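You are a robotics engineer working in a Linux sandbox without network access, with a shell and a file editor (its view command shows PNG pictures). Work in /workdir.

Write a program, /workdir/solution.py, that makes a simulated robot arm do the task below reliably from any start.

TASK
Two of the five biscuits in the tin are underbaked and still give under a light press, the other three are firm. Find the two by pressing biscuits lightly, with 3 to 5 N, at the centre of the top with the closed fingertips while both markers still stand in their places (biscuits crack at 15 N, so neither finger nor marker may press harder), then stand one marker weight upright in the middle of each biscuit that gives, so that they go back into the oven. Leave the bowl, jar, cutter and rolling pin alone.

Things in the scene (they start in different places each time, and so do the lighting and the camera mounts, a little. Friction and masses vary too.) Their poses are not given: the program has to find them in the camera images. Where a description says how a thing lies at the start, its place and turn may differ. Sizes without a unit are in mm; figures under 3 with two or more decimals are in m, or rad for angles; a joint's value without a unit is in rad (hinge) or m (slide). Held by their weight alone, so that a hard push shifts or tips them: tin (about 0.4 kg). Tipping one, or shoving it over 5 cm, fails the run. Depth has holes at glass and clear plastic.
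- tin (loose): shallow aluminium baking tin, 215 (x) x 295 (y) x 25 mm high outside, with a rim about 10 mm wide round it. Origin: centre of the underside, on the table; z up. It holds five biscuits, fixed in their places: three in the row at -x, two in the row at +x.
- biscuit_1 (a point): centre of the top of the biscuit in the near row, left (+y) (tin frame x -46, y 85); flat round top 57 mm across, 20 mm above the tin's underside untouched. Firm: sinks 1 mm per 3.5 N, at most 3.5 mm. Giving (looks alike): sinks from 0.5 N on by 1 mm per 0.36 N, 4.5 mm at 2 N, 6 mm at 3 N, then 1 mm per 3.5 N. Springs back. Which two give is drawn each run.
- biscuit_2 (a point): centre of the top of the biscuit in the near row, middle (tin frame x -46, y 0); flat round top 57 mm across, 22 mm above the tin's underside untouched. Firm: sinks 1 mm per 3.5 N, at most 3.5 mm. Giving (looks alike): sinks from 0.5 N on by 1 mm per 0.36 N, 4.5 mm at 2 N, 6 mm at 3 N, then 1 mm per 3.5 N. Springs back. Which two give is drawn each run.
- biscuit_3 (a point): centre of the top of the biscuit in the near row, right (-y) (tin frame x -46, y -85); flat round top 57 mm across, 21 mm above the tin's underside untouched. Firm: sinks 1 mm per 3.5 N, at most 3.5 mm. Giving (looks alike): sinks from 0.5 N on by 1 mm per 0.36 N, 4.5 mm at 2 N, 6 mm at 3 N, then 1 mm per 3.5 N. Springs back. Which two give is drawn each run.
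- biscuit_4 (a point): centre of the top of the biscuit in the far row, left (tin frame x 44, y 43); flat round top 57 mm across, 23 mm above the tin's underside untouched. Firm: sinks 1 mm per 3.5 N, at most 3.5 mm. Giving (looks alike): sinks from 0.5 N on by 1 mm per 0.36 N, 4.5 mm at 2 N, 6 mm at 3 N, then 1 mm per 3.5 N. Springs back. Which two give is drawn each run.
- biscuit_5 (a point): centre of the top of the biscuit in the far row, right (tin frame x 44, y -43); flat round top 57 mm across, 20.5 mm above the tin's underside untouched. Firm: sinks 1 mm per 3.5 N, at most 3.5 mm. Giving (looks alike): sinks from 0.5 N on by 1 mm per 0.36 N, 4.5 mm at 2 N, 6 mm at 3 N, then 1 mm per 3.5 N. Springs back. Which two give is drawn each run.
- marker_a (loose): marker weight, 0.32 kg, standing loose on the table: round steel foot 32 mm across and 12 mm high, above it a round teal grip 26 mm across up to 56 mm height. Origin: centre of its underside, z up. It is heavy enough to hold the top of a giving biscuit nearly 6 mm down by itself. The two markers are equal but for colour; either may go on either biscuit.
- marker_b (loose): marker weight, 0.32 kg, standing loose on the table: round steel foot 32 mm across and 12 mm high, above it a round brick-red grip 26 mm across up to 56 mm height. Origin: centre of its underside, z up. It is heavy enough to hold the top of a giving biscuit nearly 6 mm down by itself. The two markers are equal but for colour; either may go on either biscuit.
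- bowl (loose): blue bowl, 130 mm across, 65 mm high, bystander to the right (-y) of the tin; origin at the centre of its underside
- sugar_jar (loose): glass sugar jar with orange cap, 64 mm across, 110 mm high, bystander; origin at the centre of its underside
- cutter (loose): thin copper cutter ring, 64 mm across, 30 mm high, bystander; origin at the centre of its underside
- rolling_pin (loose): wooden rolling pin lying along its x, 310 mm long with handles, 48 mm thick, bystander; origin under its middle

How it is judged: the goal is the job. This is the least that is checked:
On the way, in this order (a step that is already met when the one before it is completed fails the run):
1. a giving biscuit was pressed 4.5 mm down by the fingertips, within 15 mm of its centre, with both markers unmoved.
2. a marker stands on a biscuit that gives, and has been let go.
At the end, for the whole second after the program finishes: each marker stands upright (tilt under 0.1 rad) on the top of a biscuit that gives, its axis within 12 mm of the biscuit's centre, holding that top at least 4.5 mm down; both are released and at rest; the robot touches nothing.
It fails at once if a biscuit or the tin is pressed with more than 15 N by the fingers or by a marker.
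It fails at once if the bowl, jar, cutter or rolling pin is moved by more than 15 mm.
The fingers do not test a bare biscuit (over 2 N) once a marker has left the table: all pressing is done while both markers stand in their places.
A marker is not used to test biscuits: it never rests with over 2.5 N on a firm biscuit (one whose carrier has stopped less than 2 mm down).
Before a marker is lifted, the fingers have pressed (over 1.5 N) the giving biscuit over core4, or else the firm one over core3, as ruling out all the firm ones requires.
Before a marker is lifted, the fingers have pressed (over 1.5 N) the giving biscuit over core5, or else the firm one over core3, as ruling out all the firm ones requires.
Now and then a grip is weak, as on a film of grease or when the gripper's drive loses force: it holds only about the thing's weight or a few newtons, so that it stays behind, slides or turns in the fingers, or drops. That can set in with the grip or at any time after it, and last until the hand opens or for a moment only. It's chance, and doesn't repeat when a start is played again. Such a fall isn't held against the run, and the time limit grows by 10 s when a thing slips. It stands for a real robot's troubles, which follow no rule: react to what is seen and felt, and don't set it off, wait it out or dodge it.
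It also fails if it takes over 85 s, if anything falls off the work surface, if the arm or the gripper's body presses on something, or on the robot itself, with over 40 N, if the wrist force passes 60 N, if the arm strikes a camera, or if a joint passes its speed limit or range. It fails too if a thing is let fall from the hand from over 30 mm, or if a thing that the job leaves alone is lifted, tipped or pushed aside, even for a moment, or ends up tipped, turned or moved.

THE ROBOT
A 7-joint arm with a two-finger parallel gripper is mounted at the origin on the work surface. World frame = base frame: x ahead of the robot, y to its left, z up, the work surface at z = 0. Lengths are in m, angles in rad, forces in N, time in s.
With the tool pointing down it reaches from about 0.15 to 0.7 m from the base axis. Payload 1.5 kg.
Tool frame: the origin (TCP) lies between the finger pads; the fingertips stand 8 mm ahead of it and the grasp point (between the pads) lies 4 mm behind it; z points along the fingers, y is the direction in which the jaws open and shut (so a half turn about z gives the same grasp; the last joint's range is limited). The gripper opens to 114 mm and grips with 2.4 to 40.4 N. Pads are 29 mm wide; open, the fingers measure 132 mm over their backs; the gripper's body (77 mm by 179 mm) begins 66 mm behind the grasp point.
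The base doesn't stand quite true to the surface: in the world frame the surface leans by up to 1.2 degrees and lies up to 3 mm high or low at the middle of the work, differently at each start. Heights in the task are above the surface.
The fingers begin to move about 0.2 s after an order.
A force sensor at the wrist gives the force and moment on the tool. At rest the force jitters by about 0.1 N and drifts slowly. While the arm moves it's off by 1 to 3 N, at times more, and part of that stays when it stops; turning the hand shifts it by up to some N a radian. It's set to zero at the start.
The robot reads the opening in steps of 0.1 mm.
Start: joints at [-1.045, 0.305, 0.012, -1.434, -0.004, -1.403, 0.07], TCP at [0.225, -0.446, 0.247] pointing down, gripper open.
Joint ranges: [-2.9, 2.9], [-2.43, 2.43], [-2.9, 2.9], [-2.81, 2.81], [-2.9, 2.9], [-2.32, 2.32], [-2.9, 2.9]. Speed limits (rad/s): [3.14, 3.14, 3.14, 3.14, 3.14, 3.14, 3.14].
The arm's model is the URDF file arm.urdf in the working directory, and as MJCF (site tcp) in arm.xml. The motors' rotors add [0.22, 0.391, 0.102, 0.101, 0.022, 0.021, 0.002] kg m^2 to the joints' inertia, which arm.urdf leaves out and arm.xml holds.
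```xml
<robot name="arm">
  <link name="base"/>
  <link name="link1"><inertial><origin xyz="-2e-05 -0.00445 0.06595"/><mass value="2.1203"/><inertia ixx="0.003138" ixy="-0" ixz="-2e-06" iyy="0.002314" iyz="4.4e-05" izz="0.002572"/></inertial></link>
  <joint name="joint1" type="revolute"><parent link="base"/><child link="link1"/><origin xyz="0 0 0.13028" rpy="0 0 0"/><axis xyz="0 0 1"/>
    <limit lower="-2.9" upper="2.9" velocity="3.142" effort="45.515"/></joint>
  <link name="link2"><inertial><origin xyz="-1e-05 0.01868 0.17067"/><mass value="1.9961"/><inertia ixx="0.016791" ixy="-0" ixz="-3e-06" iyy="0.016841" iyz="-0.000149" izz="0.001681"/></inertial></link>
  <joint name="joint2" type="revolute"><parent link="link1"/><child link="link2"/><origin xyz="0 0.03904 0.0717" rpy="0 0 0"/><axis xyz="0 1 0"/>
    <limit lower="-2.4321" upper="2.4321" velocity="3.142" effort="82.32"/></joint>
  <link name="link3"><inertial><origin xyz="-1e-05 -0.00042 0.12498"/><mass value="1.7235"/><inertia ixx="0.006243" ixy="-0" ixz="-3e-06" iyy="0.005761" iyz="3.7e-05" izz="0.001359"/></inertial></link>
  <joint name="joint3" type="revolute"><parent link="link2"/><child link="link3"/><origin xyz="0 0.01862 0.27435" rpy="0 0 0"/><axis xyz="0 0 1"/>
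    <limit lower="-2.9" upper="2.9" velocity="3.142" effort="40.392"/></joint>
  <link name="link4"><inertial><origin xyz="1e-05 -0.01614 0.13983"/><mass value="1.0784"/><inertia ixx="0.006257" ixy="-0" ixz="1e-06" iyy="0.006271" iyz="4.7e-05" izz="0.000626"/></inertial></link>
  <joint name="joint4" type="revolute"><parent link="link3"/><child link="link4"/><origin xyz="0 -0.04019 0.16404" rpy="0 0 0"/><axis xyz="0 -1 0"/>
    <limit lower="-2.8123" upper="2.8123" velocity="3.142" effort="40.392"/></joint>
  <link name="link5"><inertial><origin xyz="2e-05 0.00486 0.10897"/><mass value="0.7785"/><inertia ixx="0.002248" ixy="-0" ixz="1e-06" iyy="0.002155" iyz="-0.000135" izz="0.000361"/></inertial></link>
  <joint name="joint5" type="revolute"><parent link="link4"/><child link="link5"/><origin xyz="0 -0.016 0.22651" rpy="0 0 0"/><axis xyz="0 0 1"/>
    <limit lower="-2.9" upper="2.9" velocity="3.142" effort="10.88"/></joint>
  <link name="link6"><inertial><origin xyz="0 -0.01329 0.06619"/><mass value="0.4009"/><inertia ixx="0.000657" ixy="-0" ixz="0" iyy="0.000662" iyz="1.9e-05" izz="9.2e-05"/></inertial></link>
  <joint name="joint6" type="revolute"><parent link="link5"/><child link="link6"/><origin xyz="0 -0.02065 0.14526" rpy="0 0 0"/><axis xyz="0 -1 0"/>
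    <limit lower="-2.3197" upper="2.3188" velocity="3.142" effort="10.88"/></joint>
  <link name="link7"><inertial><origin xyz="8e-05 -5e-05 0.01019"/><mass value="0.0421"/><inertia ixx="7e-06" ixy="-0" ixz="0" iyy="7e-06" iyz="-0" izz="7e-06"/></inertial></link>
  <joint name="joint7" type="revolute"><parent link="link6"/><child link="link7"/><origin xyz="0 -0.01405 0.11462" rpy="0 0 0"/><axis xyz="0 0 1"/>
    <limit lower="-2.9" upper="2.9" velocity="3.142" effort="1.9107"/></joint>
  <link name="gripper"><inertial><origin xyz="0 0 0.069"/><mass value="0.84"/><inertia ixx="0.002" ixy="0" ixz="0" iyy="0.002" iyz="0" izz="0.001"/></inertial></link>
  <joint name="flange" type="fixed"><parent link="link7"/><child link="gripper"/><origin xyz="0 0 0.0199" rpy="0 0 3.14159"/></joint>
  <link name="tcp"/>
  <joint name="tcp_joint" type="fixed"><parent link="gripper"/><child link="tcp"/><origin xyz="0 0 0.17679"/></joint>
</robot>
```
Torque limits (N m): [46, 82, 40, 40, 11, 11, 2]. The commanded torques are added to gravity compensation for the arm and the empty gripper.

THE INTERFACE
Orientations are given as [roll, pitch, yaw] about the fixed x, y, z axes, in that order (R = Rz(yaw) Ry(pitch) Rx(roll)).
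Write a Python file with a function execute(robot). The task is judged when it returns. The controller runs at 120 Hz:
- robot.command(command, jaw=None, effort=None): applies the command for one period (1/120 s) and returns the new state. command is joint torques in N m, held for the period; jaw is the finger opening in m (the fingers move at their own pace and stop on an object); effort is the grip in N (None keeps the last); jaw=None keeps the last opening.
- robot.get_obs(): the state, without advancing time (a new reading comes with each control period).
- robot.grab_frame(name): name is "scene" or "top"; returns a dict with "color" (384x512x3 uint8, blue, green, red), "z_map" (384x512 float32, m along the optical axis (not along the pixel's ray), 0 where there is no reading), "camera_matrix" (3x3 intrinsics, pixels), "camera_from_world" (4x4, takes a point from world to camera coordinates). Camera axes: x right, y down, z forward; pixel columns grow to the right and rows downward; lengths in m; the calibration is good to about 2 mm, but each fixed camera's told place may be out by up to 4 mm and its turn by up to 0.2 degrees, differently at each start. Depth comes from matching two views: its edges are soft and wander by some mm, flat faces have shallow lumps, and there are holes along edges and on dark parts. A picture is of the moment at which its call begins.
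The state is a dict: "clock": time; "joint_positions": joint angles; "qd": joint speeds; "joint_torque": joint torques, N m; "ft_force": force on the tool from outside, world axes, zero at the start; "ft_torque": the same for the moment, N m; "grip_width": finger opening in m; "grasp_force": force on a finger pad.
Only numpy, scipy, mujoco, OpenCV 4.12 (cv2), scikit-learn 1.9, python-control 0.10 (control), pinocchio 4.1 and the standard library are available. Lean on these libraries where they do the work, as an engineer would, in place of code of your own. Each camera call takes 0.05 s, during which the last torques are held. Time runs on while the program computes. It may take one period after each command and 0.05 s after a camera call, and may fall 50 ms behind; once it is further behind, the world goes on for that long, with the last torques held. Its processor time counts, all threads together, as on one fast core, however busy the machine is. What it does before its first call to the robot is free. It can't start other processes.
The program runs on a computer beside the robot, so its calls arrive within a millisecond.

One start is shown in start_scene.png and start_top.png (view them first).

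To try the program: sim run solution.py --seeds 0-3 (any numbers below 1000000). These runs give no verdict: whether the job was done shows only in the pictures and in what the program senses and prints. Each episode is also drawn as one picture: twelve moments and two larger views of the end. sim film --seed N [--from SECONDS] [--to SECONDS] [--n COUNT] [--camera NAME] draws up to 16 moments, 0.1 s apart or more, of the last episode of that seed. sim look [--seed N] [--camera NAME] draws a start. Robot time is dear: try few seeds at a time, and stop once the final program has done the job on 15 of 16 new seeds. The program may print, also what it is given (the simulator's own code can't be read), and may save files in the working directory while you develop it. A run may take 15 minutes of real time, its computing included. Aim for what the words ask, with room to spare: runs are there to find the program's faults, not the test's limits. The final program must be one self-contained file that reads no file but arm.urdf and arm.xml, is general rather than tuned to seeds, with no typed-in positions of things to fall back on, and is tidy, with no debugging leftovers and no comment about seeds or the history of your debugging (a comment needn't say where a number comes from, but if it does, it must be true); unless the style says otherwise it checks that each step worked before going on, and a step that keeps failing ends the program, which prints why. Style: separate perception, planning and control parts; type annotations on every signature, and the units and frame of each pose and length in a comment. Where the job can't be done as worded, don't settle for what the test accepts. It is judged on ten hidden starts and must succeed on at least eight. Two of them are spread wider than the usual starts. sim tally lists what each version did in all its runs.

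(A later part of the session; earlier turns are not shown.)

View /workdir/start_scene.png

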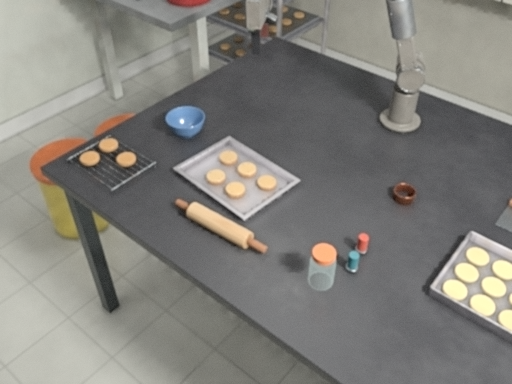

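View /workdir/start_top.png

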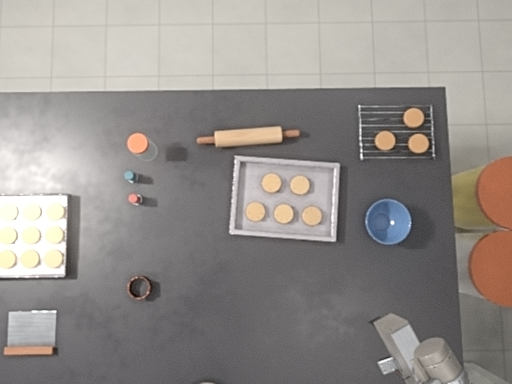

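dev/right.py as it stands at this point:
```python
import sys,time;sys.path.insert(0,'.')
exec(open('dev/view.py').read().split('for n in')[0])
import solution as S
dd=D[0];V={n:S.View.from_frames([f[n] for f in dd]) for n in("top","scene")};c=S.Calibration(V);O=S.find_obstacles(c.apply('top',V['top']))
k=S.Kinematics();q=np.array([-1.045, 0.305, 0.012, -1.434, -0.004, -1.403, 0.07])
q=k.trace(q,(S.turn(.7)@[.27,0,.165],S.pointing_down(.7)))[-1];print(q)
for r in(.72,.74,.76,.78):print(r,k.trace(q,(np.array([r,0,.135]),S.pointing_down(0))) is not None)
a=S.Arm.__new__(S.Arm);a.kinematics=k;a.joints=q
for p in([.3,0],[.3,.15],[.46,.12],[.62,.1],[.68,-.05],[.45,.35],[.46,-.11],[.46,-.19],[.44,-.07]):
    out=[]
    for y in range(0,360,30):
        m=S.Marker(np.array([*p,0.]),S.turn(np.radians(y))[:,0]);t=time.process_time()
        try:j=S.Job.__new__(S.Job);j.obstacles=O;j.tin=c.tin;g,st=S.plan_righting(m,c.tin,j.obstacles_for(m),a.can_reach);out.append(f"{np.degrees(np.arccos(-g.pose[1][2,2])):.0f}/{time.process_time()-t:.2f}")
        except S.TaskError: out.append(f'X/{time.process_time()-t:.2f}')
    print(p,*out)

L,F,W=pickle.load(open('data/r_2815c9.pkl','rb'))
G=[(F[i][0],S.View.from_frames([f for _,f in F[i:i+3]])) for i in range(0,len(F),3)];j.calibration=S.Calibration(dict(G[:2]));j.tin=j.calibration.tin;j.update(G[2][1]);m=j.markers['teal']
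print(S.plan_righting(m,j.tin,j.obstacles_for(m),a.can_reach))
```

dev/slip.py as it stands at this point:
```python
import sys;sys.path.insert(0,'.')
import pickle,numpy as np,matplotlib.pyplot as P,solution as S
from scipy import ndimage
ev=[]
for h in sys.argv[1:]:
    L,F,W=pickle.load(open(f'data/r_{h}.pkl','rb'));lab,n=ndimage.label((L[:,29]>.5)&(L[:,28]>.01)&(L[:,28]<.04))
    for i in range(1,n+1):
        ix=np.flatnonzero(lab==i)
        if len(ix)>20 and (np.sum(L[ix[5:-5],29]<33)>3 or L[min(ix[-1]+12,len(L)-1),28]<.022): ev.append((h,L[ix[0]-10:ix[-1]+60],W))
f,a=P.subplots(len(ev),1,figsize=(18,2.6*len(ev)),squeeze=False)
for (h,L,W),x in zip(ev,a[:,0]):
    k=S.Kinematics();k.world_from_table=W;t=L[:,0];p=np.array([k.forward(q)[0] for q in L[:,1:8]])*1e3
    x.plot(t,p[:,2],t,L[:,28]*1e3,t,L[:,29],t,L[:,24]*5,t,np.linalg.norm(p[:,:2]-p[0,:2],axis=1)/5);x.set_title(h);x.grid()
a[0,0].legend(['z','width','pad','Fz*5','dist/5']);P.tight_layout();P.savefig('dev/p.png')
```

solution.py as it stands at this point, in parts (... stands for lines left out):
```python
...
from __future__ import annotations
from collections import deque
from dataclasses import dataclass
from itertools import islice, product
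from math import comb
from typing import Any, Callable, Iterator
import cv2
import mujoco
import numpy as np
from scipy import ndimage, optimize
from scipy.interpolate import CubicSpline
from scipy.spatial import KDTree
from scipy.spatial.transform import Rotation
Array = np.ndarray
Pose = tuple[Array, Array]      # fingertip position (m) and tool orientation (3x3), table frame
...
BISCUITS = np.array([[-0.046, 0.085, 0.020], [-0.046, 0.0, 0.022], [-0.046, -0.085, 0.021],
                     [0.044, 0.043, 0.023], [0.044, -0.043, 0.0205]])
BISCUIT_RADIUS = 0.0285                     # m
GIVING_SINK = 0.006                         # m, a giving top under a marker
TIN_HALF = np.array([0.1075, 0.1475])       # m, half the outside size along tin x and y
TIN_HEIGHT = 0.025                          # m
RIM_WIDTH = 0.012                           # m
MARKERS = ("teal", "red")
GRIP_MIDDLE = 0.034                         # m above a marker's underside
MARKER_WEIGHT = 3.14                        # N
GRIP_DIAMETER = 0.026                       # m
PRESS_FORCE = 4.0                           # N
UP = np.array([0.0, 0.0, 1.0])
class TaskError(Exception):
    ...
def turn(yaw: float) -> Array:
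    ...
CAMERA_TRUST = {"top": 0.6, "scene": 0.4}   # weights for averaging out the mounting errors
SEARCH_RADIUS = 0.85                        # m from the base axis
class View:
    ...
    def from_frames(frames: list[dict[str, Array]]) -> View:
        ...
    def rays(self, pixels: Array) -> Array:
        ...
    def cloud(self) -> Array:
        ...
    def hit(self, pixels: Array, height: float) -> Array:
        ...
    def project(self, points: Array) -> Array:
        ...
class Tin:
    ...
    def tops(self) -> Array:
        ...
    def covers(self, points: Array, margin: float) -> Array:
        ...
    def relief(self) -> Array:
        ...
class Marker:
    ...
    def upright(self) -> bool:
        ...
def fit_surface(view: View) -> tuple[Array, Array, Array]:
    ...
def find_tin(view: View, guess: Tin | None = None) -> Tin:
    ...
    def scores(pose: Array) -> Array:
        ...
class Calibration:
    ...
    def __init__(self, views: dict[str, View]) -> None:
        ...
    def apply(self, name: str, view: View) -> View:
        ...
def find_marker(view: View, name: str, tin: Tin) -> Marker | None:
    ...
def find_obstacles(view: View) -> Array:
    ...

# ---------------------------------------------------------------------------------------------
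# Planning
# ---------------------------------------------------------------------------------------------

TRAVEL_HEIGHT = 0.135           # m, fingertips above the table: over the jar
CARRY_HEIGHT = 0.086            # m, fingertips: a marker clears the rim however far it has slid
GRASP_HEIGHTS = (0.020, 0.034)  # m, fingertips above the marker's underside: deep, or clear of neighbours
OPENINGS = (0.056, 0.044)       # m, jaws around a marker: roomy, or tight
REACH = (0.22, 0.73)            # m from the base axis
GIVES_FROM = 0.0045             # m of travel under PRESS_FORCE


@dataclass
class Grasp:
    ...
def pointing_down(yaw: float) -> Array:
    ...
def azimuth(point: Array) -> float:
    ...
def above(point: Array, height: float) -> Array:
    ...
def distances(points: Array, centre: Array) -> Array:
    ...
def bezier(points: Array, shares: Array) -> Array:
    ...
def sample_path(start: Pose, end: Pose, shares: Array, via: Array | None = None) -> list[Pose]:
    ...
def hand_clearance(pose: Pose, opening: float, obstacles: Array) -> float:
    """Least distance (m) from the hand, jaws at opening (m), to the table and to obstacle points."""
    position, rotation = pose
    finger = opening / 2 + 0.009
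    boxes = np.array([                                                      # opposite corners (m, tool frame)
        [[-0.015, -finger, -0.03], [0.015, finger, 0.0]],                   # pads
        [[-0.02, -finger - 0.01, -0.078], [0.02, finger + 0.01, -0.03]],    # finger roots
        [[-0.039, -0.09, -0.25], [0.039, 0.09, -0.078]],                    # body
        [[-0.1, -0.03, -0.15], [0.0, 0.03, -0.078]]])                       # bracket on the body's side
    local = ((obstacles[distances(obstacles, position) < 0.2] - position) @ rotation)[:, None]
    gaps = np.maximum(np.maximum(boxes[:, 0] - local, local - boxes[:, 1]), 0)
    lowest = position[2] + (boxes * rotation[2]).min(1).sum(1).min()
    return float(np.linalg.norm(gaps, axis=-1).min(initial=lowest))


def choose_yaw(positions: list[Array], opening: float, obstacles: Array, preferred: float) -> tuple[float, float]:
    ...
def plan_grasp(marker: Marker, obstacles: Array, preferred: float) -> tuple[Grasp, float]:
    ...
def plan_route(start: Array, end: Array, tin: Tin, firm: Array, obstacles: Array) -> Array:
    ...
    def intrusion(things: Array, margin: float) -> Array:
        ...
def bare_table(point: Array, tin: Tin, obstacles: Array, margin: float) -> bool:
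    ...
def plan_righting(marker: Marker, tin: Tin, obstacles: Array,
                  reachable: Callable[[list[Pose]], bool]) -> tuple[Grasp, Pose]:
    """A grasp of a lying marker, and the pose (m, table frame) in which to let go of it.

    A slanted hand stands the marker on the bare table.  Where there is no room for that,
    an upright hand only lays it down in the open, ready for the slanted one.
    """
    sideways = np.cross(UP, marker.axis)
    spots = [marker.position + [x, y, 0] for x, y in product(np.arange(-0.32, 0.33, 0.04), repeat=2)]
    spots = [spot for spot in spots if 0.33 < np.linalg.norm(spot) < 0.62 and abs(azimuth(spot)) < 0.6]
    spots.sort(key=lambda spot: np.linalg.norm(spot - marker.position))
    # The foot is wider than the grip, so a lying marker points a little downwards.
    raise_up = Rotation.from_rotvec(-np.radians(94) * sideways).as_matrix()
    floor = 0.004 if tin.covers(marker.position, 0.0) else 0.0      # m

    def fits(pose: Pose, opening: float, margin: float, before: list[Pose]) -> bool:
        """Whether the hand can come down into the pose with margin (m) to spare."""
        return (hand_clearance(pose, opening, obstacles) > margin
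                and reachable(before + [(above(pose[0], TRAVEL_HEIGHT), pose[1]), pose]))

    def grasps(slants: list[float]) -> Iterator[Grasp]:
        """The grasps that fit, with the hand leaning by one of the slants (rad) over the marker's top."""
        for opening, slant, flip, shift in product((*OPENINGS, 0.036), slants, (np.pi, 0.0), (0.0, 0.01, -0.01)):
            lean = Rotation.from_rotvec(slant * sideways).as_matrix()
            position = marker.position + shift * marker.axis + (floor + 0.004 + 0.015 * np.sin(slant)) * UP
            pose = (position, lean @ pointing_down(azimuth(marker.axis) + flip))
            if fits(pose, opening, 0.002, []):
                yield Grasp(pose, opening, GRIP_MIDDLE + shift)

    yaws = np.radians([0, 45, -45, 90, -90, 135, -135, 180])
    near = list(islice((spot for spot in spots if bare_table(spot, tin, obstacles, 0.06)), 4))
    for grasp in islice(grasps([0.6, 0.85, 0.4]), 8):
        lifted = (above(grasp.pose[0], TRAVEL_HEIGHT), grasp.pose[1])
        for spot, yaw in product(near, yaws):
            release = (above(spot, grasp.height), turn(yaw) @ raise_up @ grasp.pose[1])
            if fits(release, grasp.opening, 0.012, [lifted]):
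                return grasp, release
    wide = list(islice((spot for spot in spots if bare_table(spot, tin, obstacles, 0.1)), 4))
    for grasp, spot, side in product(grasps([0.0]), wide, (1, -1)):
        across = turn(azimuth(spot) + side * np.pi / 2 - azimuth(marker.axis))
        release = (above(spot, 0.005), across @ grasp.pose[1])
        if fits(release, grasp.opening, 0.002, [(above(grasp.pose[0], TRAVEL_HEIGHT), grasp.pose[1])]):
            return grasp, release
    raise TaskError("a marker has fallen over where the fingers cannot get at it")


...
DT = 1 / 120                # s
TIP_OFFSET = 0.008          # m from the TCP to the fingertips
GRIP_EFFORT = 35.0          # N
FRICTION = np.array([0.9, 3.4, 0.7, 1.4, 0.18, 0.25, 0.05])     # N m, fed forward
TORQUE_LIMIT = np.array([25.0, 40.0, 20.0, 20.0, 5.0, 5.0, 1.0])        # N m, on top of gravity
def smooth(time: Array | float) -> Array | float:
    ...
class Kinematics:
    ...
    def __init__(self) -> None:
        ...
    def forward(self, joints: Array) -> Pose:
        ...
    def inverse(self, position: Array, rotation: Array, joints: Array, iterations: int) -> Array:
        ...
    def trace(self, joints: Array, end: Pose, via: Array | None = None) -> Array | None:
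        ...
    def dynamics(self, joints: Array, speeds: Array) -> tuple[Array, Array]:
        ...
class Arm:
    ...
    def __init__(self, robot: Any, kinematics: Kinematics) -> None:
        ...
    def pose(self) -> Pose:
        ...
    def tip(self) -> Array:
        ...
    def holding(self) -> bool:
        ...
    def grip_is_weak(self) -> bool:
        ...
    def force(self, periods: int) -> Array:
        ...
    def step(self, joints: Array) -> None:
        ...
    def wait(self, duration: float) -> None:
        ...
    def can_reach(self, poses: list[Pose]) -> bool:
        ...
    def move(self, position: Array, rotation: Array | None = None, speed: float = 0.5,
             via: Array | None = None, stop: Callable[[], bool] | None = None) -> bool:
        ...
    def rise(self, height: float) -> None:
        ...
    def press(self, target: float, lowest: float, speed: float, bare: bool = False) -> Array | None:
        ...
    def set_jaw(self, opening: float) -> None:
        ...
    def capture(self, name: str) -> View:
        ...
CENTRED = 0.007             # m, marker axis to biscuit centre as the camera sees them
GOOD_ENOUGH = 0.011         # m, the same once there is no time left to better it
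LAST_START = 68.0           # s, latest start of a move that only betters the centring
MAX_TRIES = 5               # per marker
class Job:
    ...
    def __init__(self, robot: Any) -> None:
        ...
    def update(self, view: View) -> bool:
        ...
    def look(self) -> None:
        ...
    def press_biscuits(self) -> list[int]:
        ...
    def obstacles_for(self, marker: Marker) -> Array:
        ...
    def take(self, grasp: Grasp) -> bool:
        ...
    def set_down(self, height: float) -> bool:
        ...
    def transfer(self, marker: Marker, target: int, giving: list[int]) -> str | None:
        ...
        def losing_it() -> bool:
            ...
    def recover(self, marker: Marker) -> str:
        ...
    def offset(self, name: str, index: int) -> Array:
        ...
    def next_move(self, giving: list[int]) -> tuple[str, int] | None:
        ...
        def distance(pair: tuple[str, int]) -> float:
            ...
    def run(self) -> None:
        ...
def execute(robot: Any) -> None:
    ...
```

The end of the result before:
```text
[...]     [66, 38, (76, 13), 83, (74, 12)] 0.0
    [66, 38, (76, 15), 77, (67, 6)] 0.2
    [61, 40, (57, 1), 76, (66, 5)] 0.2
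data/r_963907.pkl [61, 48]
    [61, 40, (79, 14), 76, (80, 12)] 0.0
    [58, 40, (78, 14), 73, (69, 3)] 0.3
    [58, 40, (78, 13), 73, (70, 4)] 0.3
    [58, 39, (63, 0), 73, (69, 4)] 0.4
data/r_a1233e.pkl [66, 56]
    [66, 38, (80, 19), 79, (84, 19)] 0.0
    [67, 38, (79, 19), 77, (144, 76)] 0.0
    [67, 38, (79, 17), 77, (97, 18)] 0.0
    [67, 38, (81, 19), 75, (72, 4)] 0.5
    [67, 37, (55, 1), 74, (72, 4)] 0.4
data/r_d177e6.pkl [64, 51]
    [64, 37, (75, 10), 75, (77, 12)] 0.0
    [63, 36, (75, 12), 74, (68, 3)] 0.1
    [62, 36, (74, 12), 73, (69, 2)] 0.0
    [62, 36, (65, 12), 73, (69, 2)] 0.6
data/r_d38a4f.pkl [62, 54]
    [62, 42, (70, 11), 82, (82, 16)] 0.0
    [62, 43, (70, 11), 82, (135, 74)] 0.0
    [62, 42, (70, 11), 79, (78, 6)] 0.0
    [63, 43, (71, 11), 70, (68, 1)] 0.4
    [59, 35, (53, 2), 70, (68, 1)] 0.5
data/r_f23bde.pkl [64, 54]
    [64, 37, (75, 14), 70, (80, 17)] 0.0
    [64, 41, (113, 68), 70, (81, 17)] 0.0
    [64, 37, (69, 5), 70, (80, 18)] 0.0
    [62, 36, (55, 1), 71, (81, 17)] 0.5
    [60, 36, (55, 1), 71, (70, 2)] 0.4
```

```bash
cd /workdir; cat > dev/r2.py <<'E'
import sys;sys.path.insert(0,'.')
import pickle,numpy as np,solution as S,matplotlib.pyplot as P
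f,ax=P.subplots(1,2,figsize=(20,9))
for h,x in zip(('2815c9','963907'),ax):
    L,F,W=pickle.load(open(f'data/r_{h}.pkl','rb'));j=S.Job.__new__(S.Job)
    G=[(F[i][0],S.View.from_frames([f for _,f in F[i:i+3]])) for i in range(0,len(F),3)];j.calibration=S.Calibration(dict(G[:2]));j.tin=j.calibration.tin;j.update(G[2][1]);m=j.markers['teal'];O=j.obstacles_for(m)
    x.scatter(-O[:,1],O[:,0],c=O[:,2],s=4);x.set_aspect(1);x.plot(-m.position[1],m.position[0],'r*');x.set_xlim(-.5,.5)
    for op in(.056,.044,.036):print([round(1e3*S.hand_clearance((m.position+s*m.axis+[0,0,.008],S.pointing_down(S.azimuth(m.axis))),op,O),1) for s in(-.01,0,.01,.02)])
    for a in np.arange(.25,.7,.04):
        for b in np.arange(-.4,.4,.04):
            if S.bare_table(np.array([a,b,0]),j.tin,O,.1):x.plot(-b,a,'g+')
P.tight_layout();P.savefig('dev/p.png')
E
python3 dev/r2.py
```

View /workdir/dev/p.png

```text
[0.0, 0.0, 0.0, 0.0]
[0.0, 0.0, 0.0, 0.0]
[0.0, 0.0, 0.0, 0.0]
[-2.0, 8.0, 18.0, 28.0]
[-2.0, 8.0, 18.0, 28.0]
[-2.0, 8.0, 18.0, 28.0]
```

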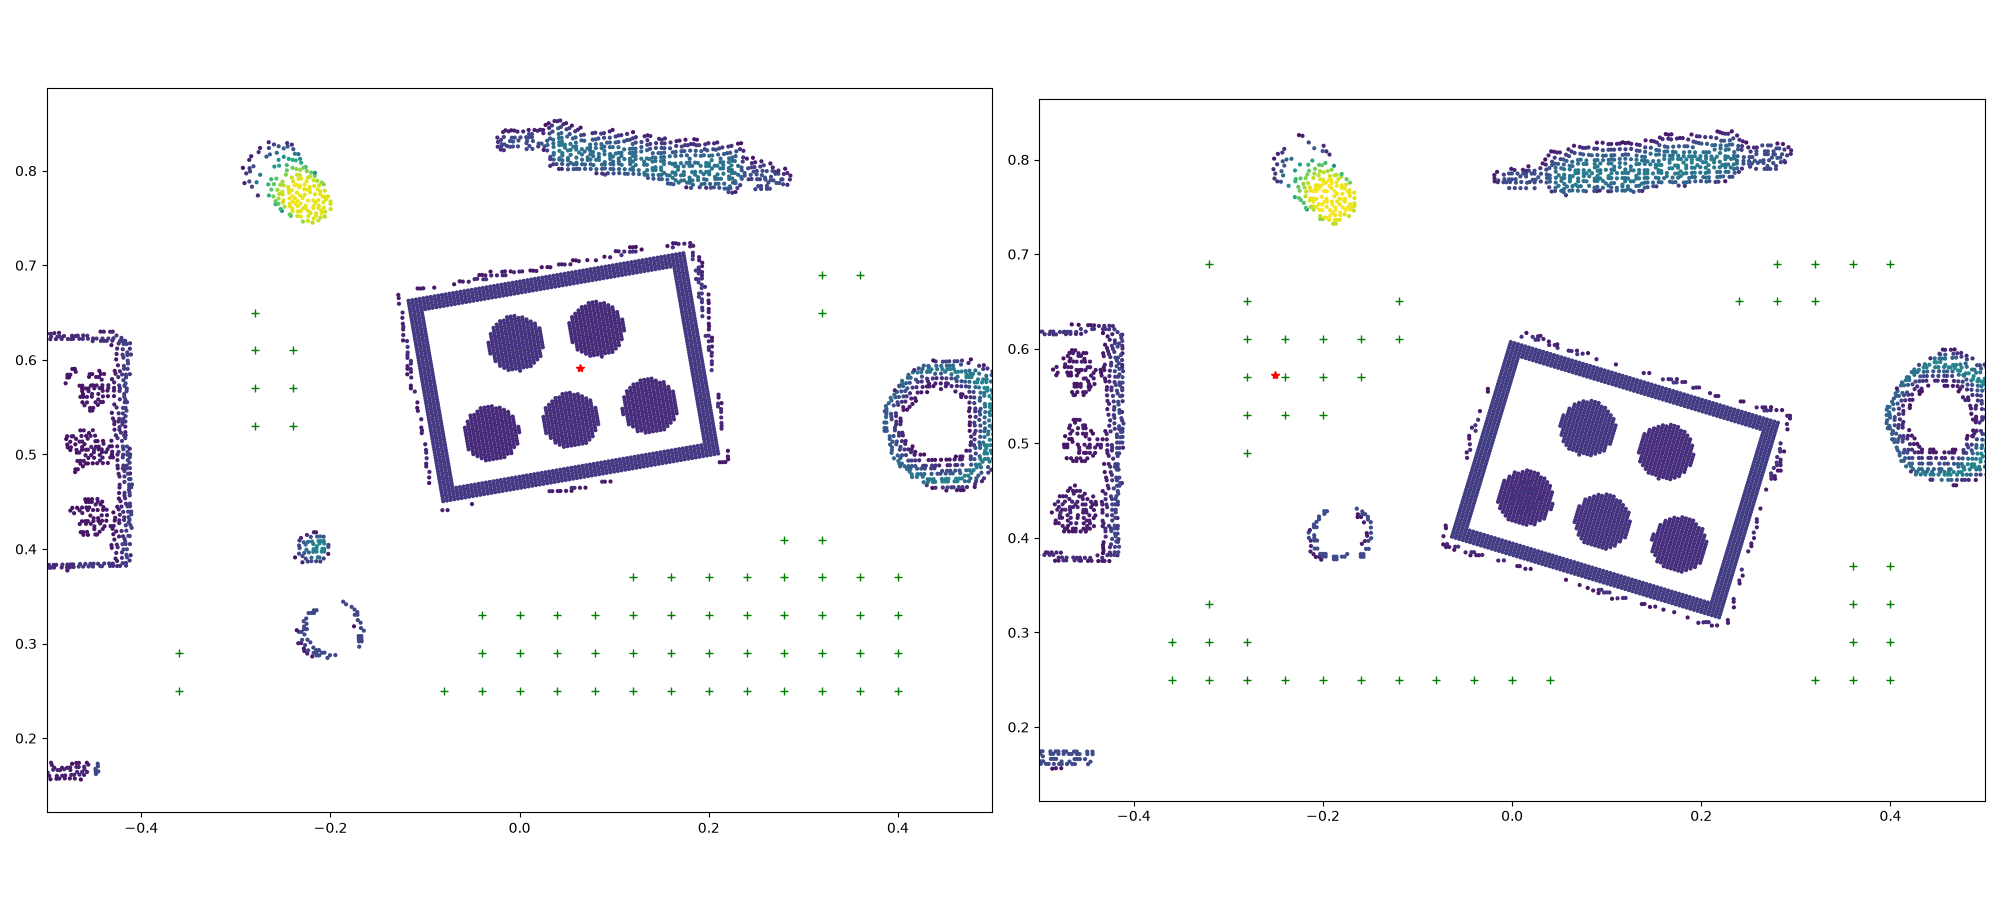

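```bash
cd /workdir; python3 - <<'E'
s=open('solution.py').read()
def rep(a,b):
    global s
    assert s.count(a)==1,(s.count(a),a)
    s=s.replace(a,b)
rep("obstacles, 0.1)), 4))","obstacles, 0.075)), 4))")
rep("0.33 < np.linalg.norm(spot) < 0.62","0.3 < np.linalg.norm(spot) < 0.62")
rep("np.arange(-0.32, 0.33, 0.04)","np.arange(-0.39, 0.4, 0.03)")
rep("[[-0.039, -0.09, -0.25], [0.039, 0.09, -0.078]],                    # body","[[-0.044, -0.095, -0.25], [0.044, 0.095, -0.075]],                  # body, a little oversize")
rep("GRASP_HEIGHTS = (0.020, 0.034)","GRASP_HEIGHTS = (0.020, 0.038)")
open('solution.py','w').write(s)
E
python3 dev/right.py 2>&1 | sed -n 6,14p
cat > dev/topple2.py <<'E'
import sys;sys.path.insert(0,'/workdir');sys.path.insert(0,'/workdir/dev')
import numpy as np,solution as S,rec
def main(r):
    j=S.Job(r);a=j.arm
    giving=j.press_biscuits()
    m=j.markers['red'];g,y=S.plan_grasp(m,j.obstacles_for(m),.3);j.take(g);a.rise(.135)
    p=np.array([.64,.05,0]);R=S.Rotation.from_rotvec([0,.8,0]).as_matrix()@S.pointing_down(0)
    for x in(.56,.52,.48):
        p[0]=x
        if a.can_reach([(S.above(p,.135),R),(S.above(p,.04),R)]):break
    p[1]=.12
    a.move(S.above(p,.135),R);a.move(S.above(p,.04));a.set_jaw(.056);j.look();print(a.state['clock'],j.markers,p,-R[:,2])
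    for i in range(3):
        if j.markers['red'].upright:break
        print(j.recover(j.markers['red']));j.look();print(a.state['clock'],j.markers['red'])
def execute(robot): rec.wrap(robot,main)
E
sim run dev/topple2.py --seeds 2
```

```text
[0.3, 0] 49/0.08 49/0.07 34/0.03 34/0.02 34/0.02 23/0.06 0/0.23 34/0.02 34/0.02 34/0.02 49/0.08 49/0.08
[0.3, 0.15] 49/0.07 0/0.19 0/0.25 34/0.03 34/0.02 34/0.02 23/0.08 0/0.26 34/0.02 34/0.02 34/0.02 49/0.07
[0.46, 0.12] 49/0.06 0/0.24 0/0.27 0/0.28 0/0.25 0/0.23 0/0.24 34/0.05 0/0.31 49/0.11 49/0.08 34/0.04
[0.62, 0.1] 0/0.24 0/0.24 34/0.02 34/0.03 49/0.07 0/0.21 34/0.04 0/0.23 34/0.02 49/0.06 34/0.02 34/0.02
[0.68, -0.05] 0/0.15 0/0.18 0/0.23 34/0.03 34/0.03 49/0.08 0/0.26 0/0.26 34/0.03 34/0.04 0/0.23 0/0.16
[0.45, 0.35] 34/0.02 0/0.20 0/0.21 34/0.03 49/0.06 34/0.02 34/0.02 34/0.02 34/0.02 34/0.02 34/0.02 34/0.02
[0.46, -0.11] X/0.05 X/0.05 X/0.05 X/0.05 X/0.05 X/0.05 X/0.05 X/0.05 X/0.05 X/0.05 49/0.08 X/0.05
[0.46, -0.19] X/0.05 0/0.07 0/0.07 X/0.04 X/0.05 X/0.05 49/0.07 49/0.09 34/0.03 X/0.05 X/0.05 X/0.05
[0.44, -0.07] X/0.05 X/0.05 X/0.05 X/0.05 X/0.05 X/0.05 X/0.05 X/0.05 X/0.05 X/0.05 X/0.05 X/0.05
seed 2: ran (62.6 s, 0.33 s of it while the program computed)
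  peaks (forces smoothed over 0.04 s; joint_speed as a share of its limit): {'wrist_N': 6.49, 'joint_speed': 0.61}
  printed:
    biscuit 3 gave 2.4 mm under 4.0 N
    biscuit 2 gave 2.4 mm under 4.1 N
    biscuit 1 gave 6.2 mm under 4.0 N
    biscuit 4 gave 2.6 mm under 4.1 N
    biscuit 5 gave 6.3 mm under 3.9 N
    28.2083 {'teal': Marker(position=array([5.59356280e-01, 2.66884594e-01, 3.46944695e-17]), axis=array([0., 0., 1.])), 'red': Marker(position=array([0.55578488, 0.12245446, 0.        ]), axis=array([ 0.99525003,  0.09735187, -0.        ]))} [0.52 0.12 0.  ] [ 0.71735609 -0.          0.69670671]
    it had fallen over and was not recovered
    47.4917 Marker(position=array([0.55772463, 0.12101477, 0.        ]), axis=array([-0.14633514,  0.98923507,  0.        ]))
    it had fallen over and was set on the bare table
    61.25 Marker(position=array([5.59909917e-01, 1.31458457e-01, 3.46944695e-17]), axis=array([0., 0., 1.]))
    log d177e6
seed 2 drawn, picture: /workdir/pics/film_20_2.png
1 run
```

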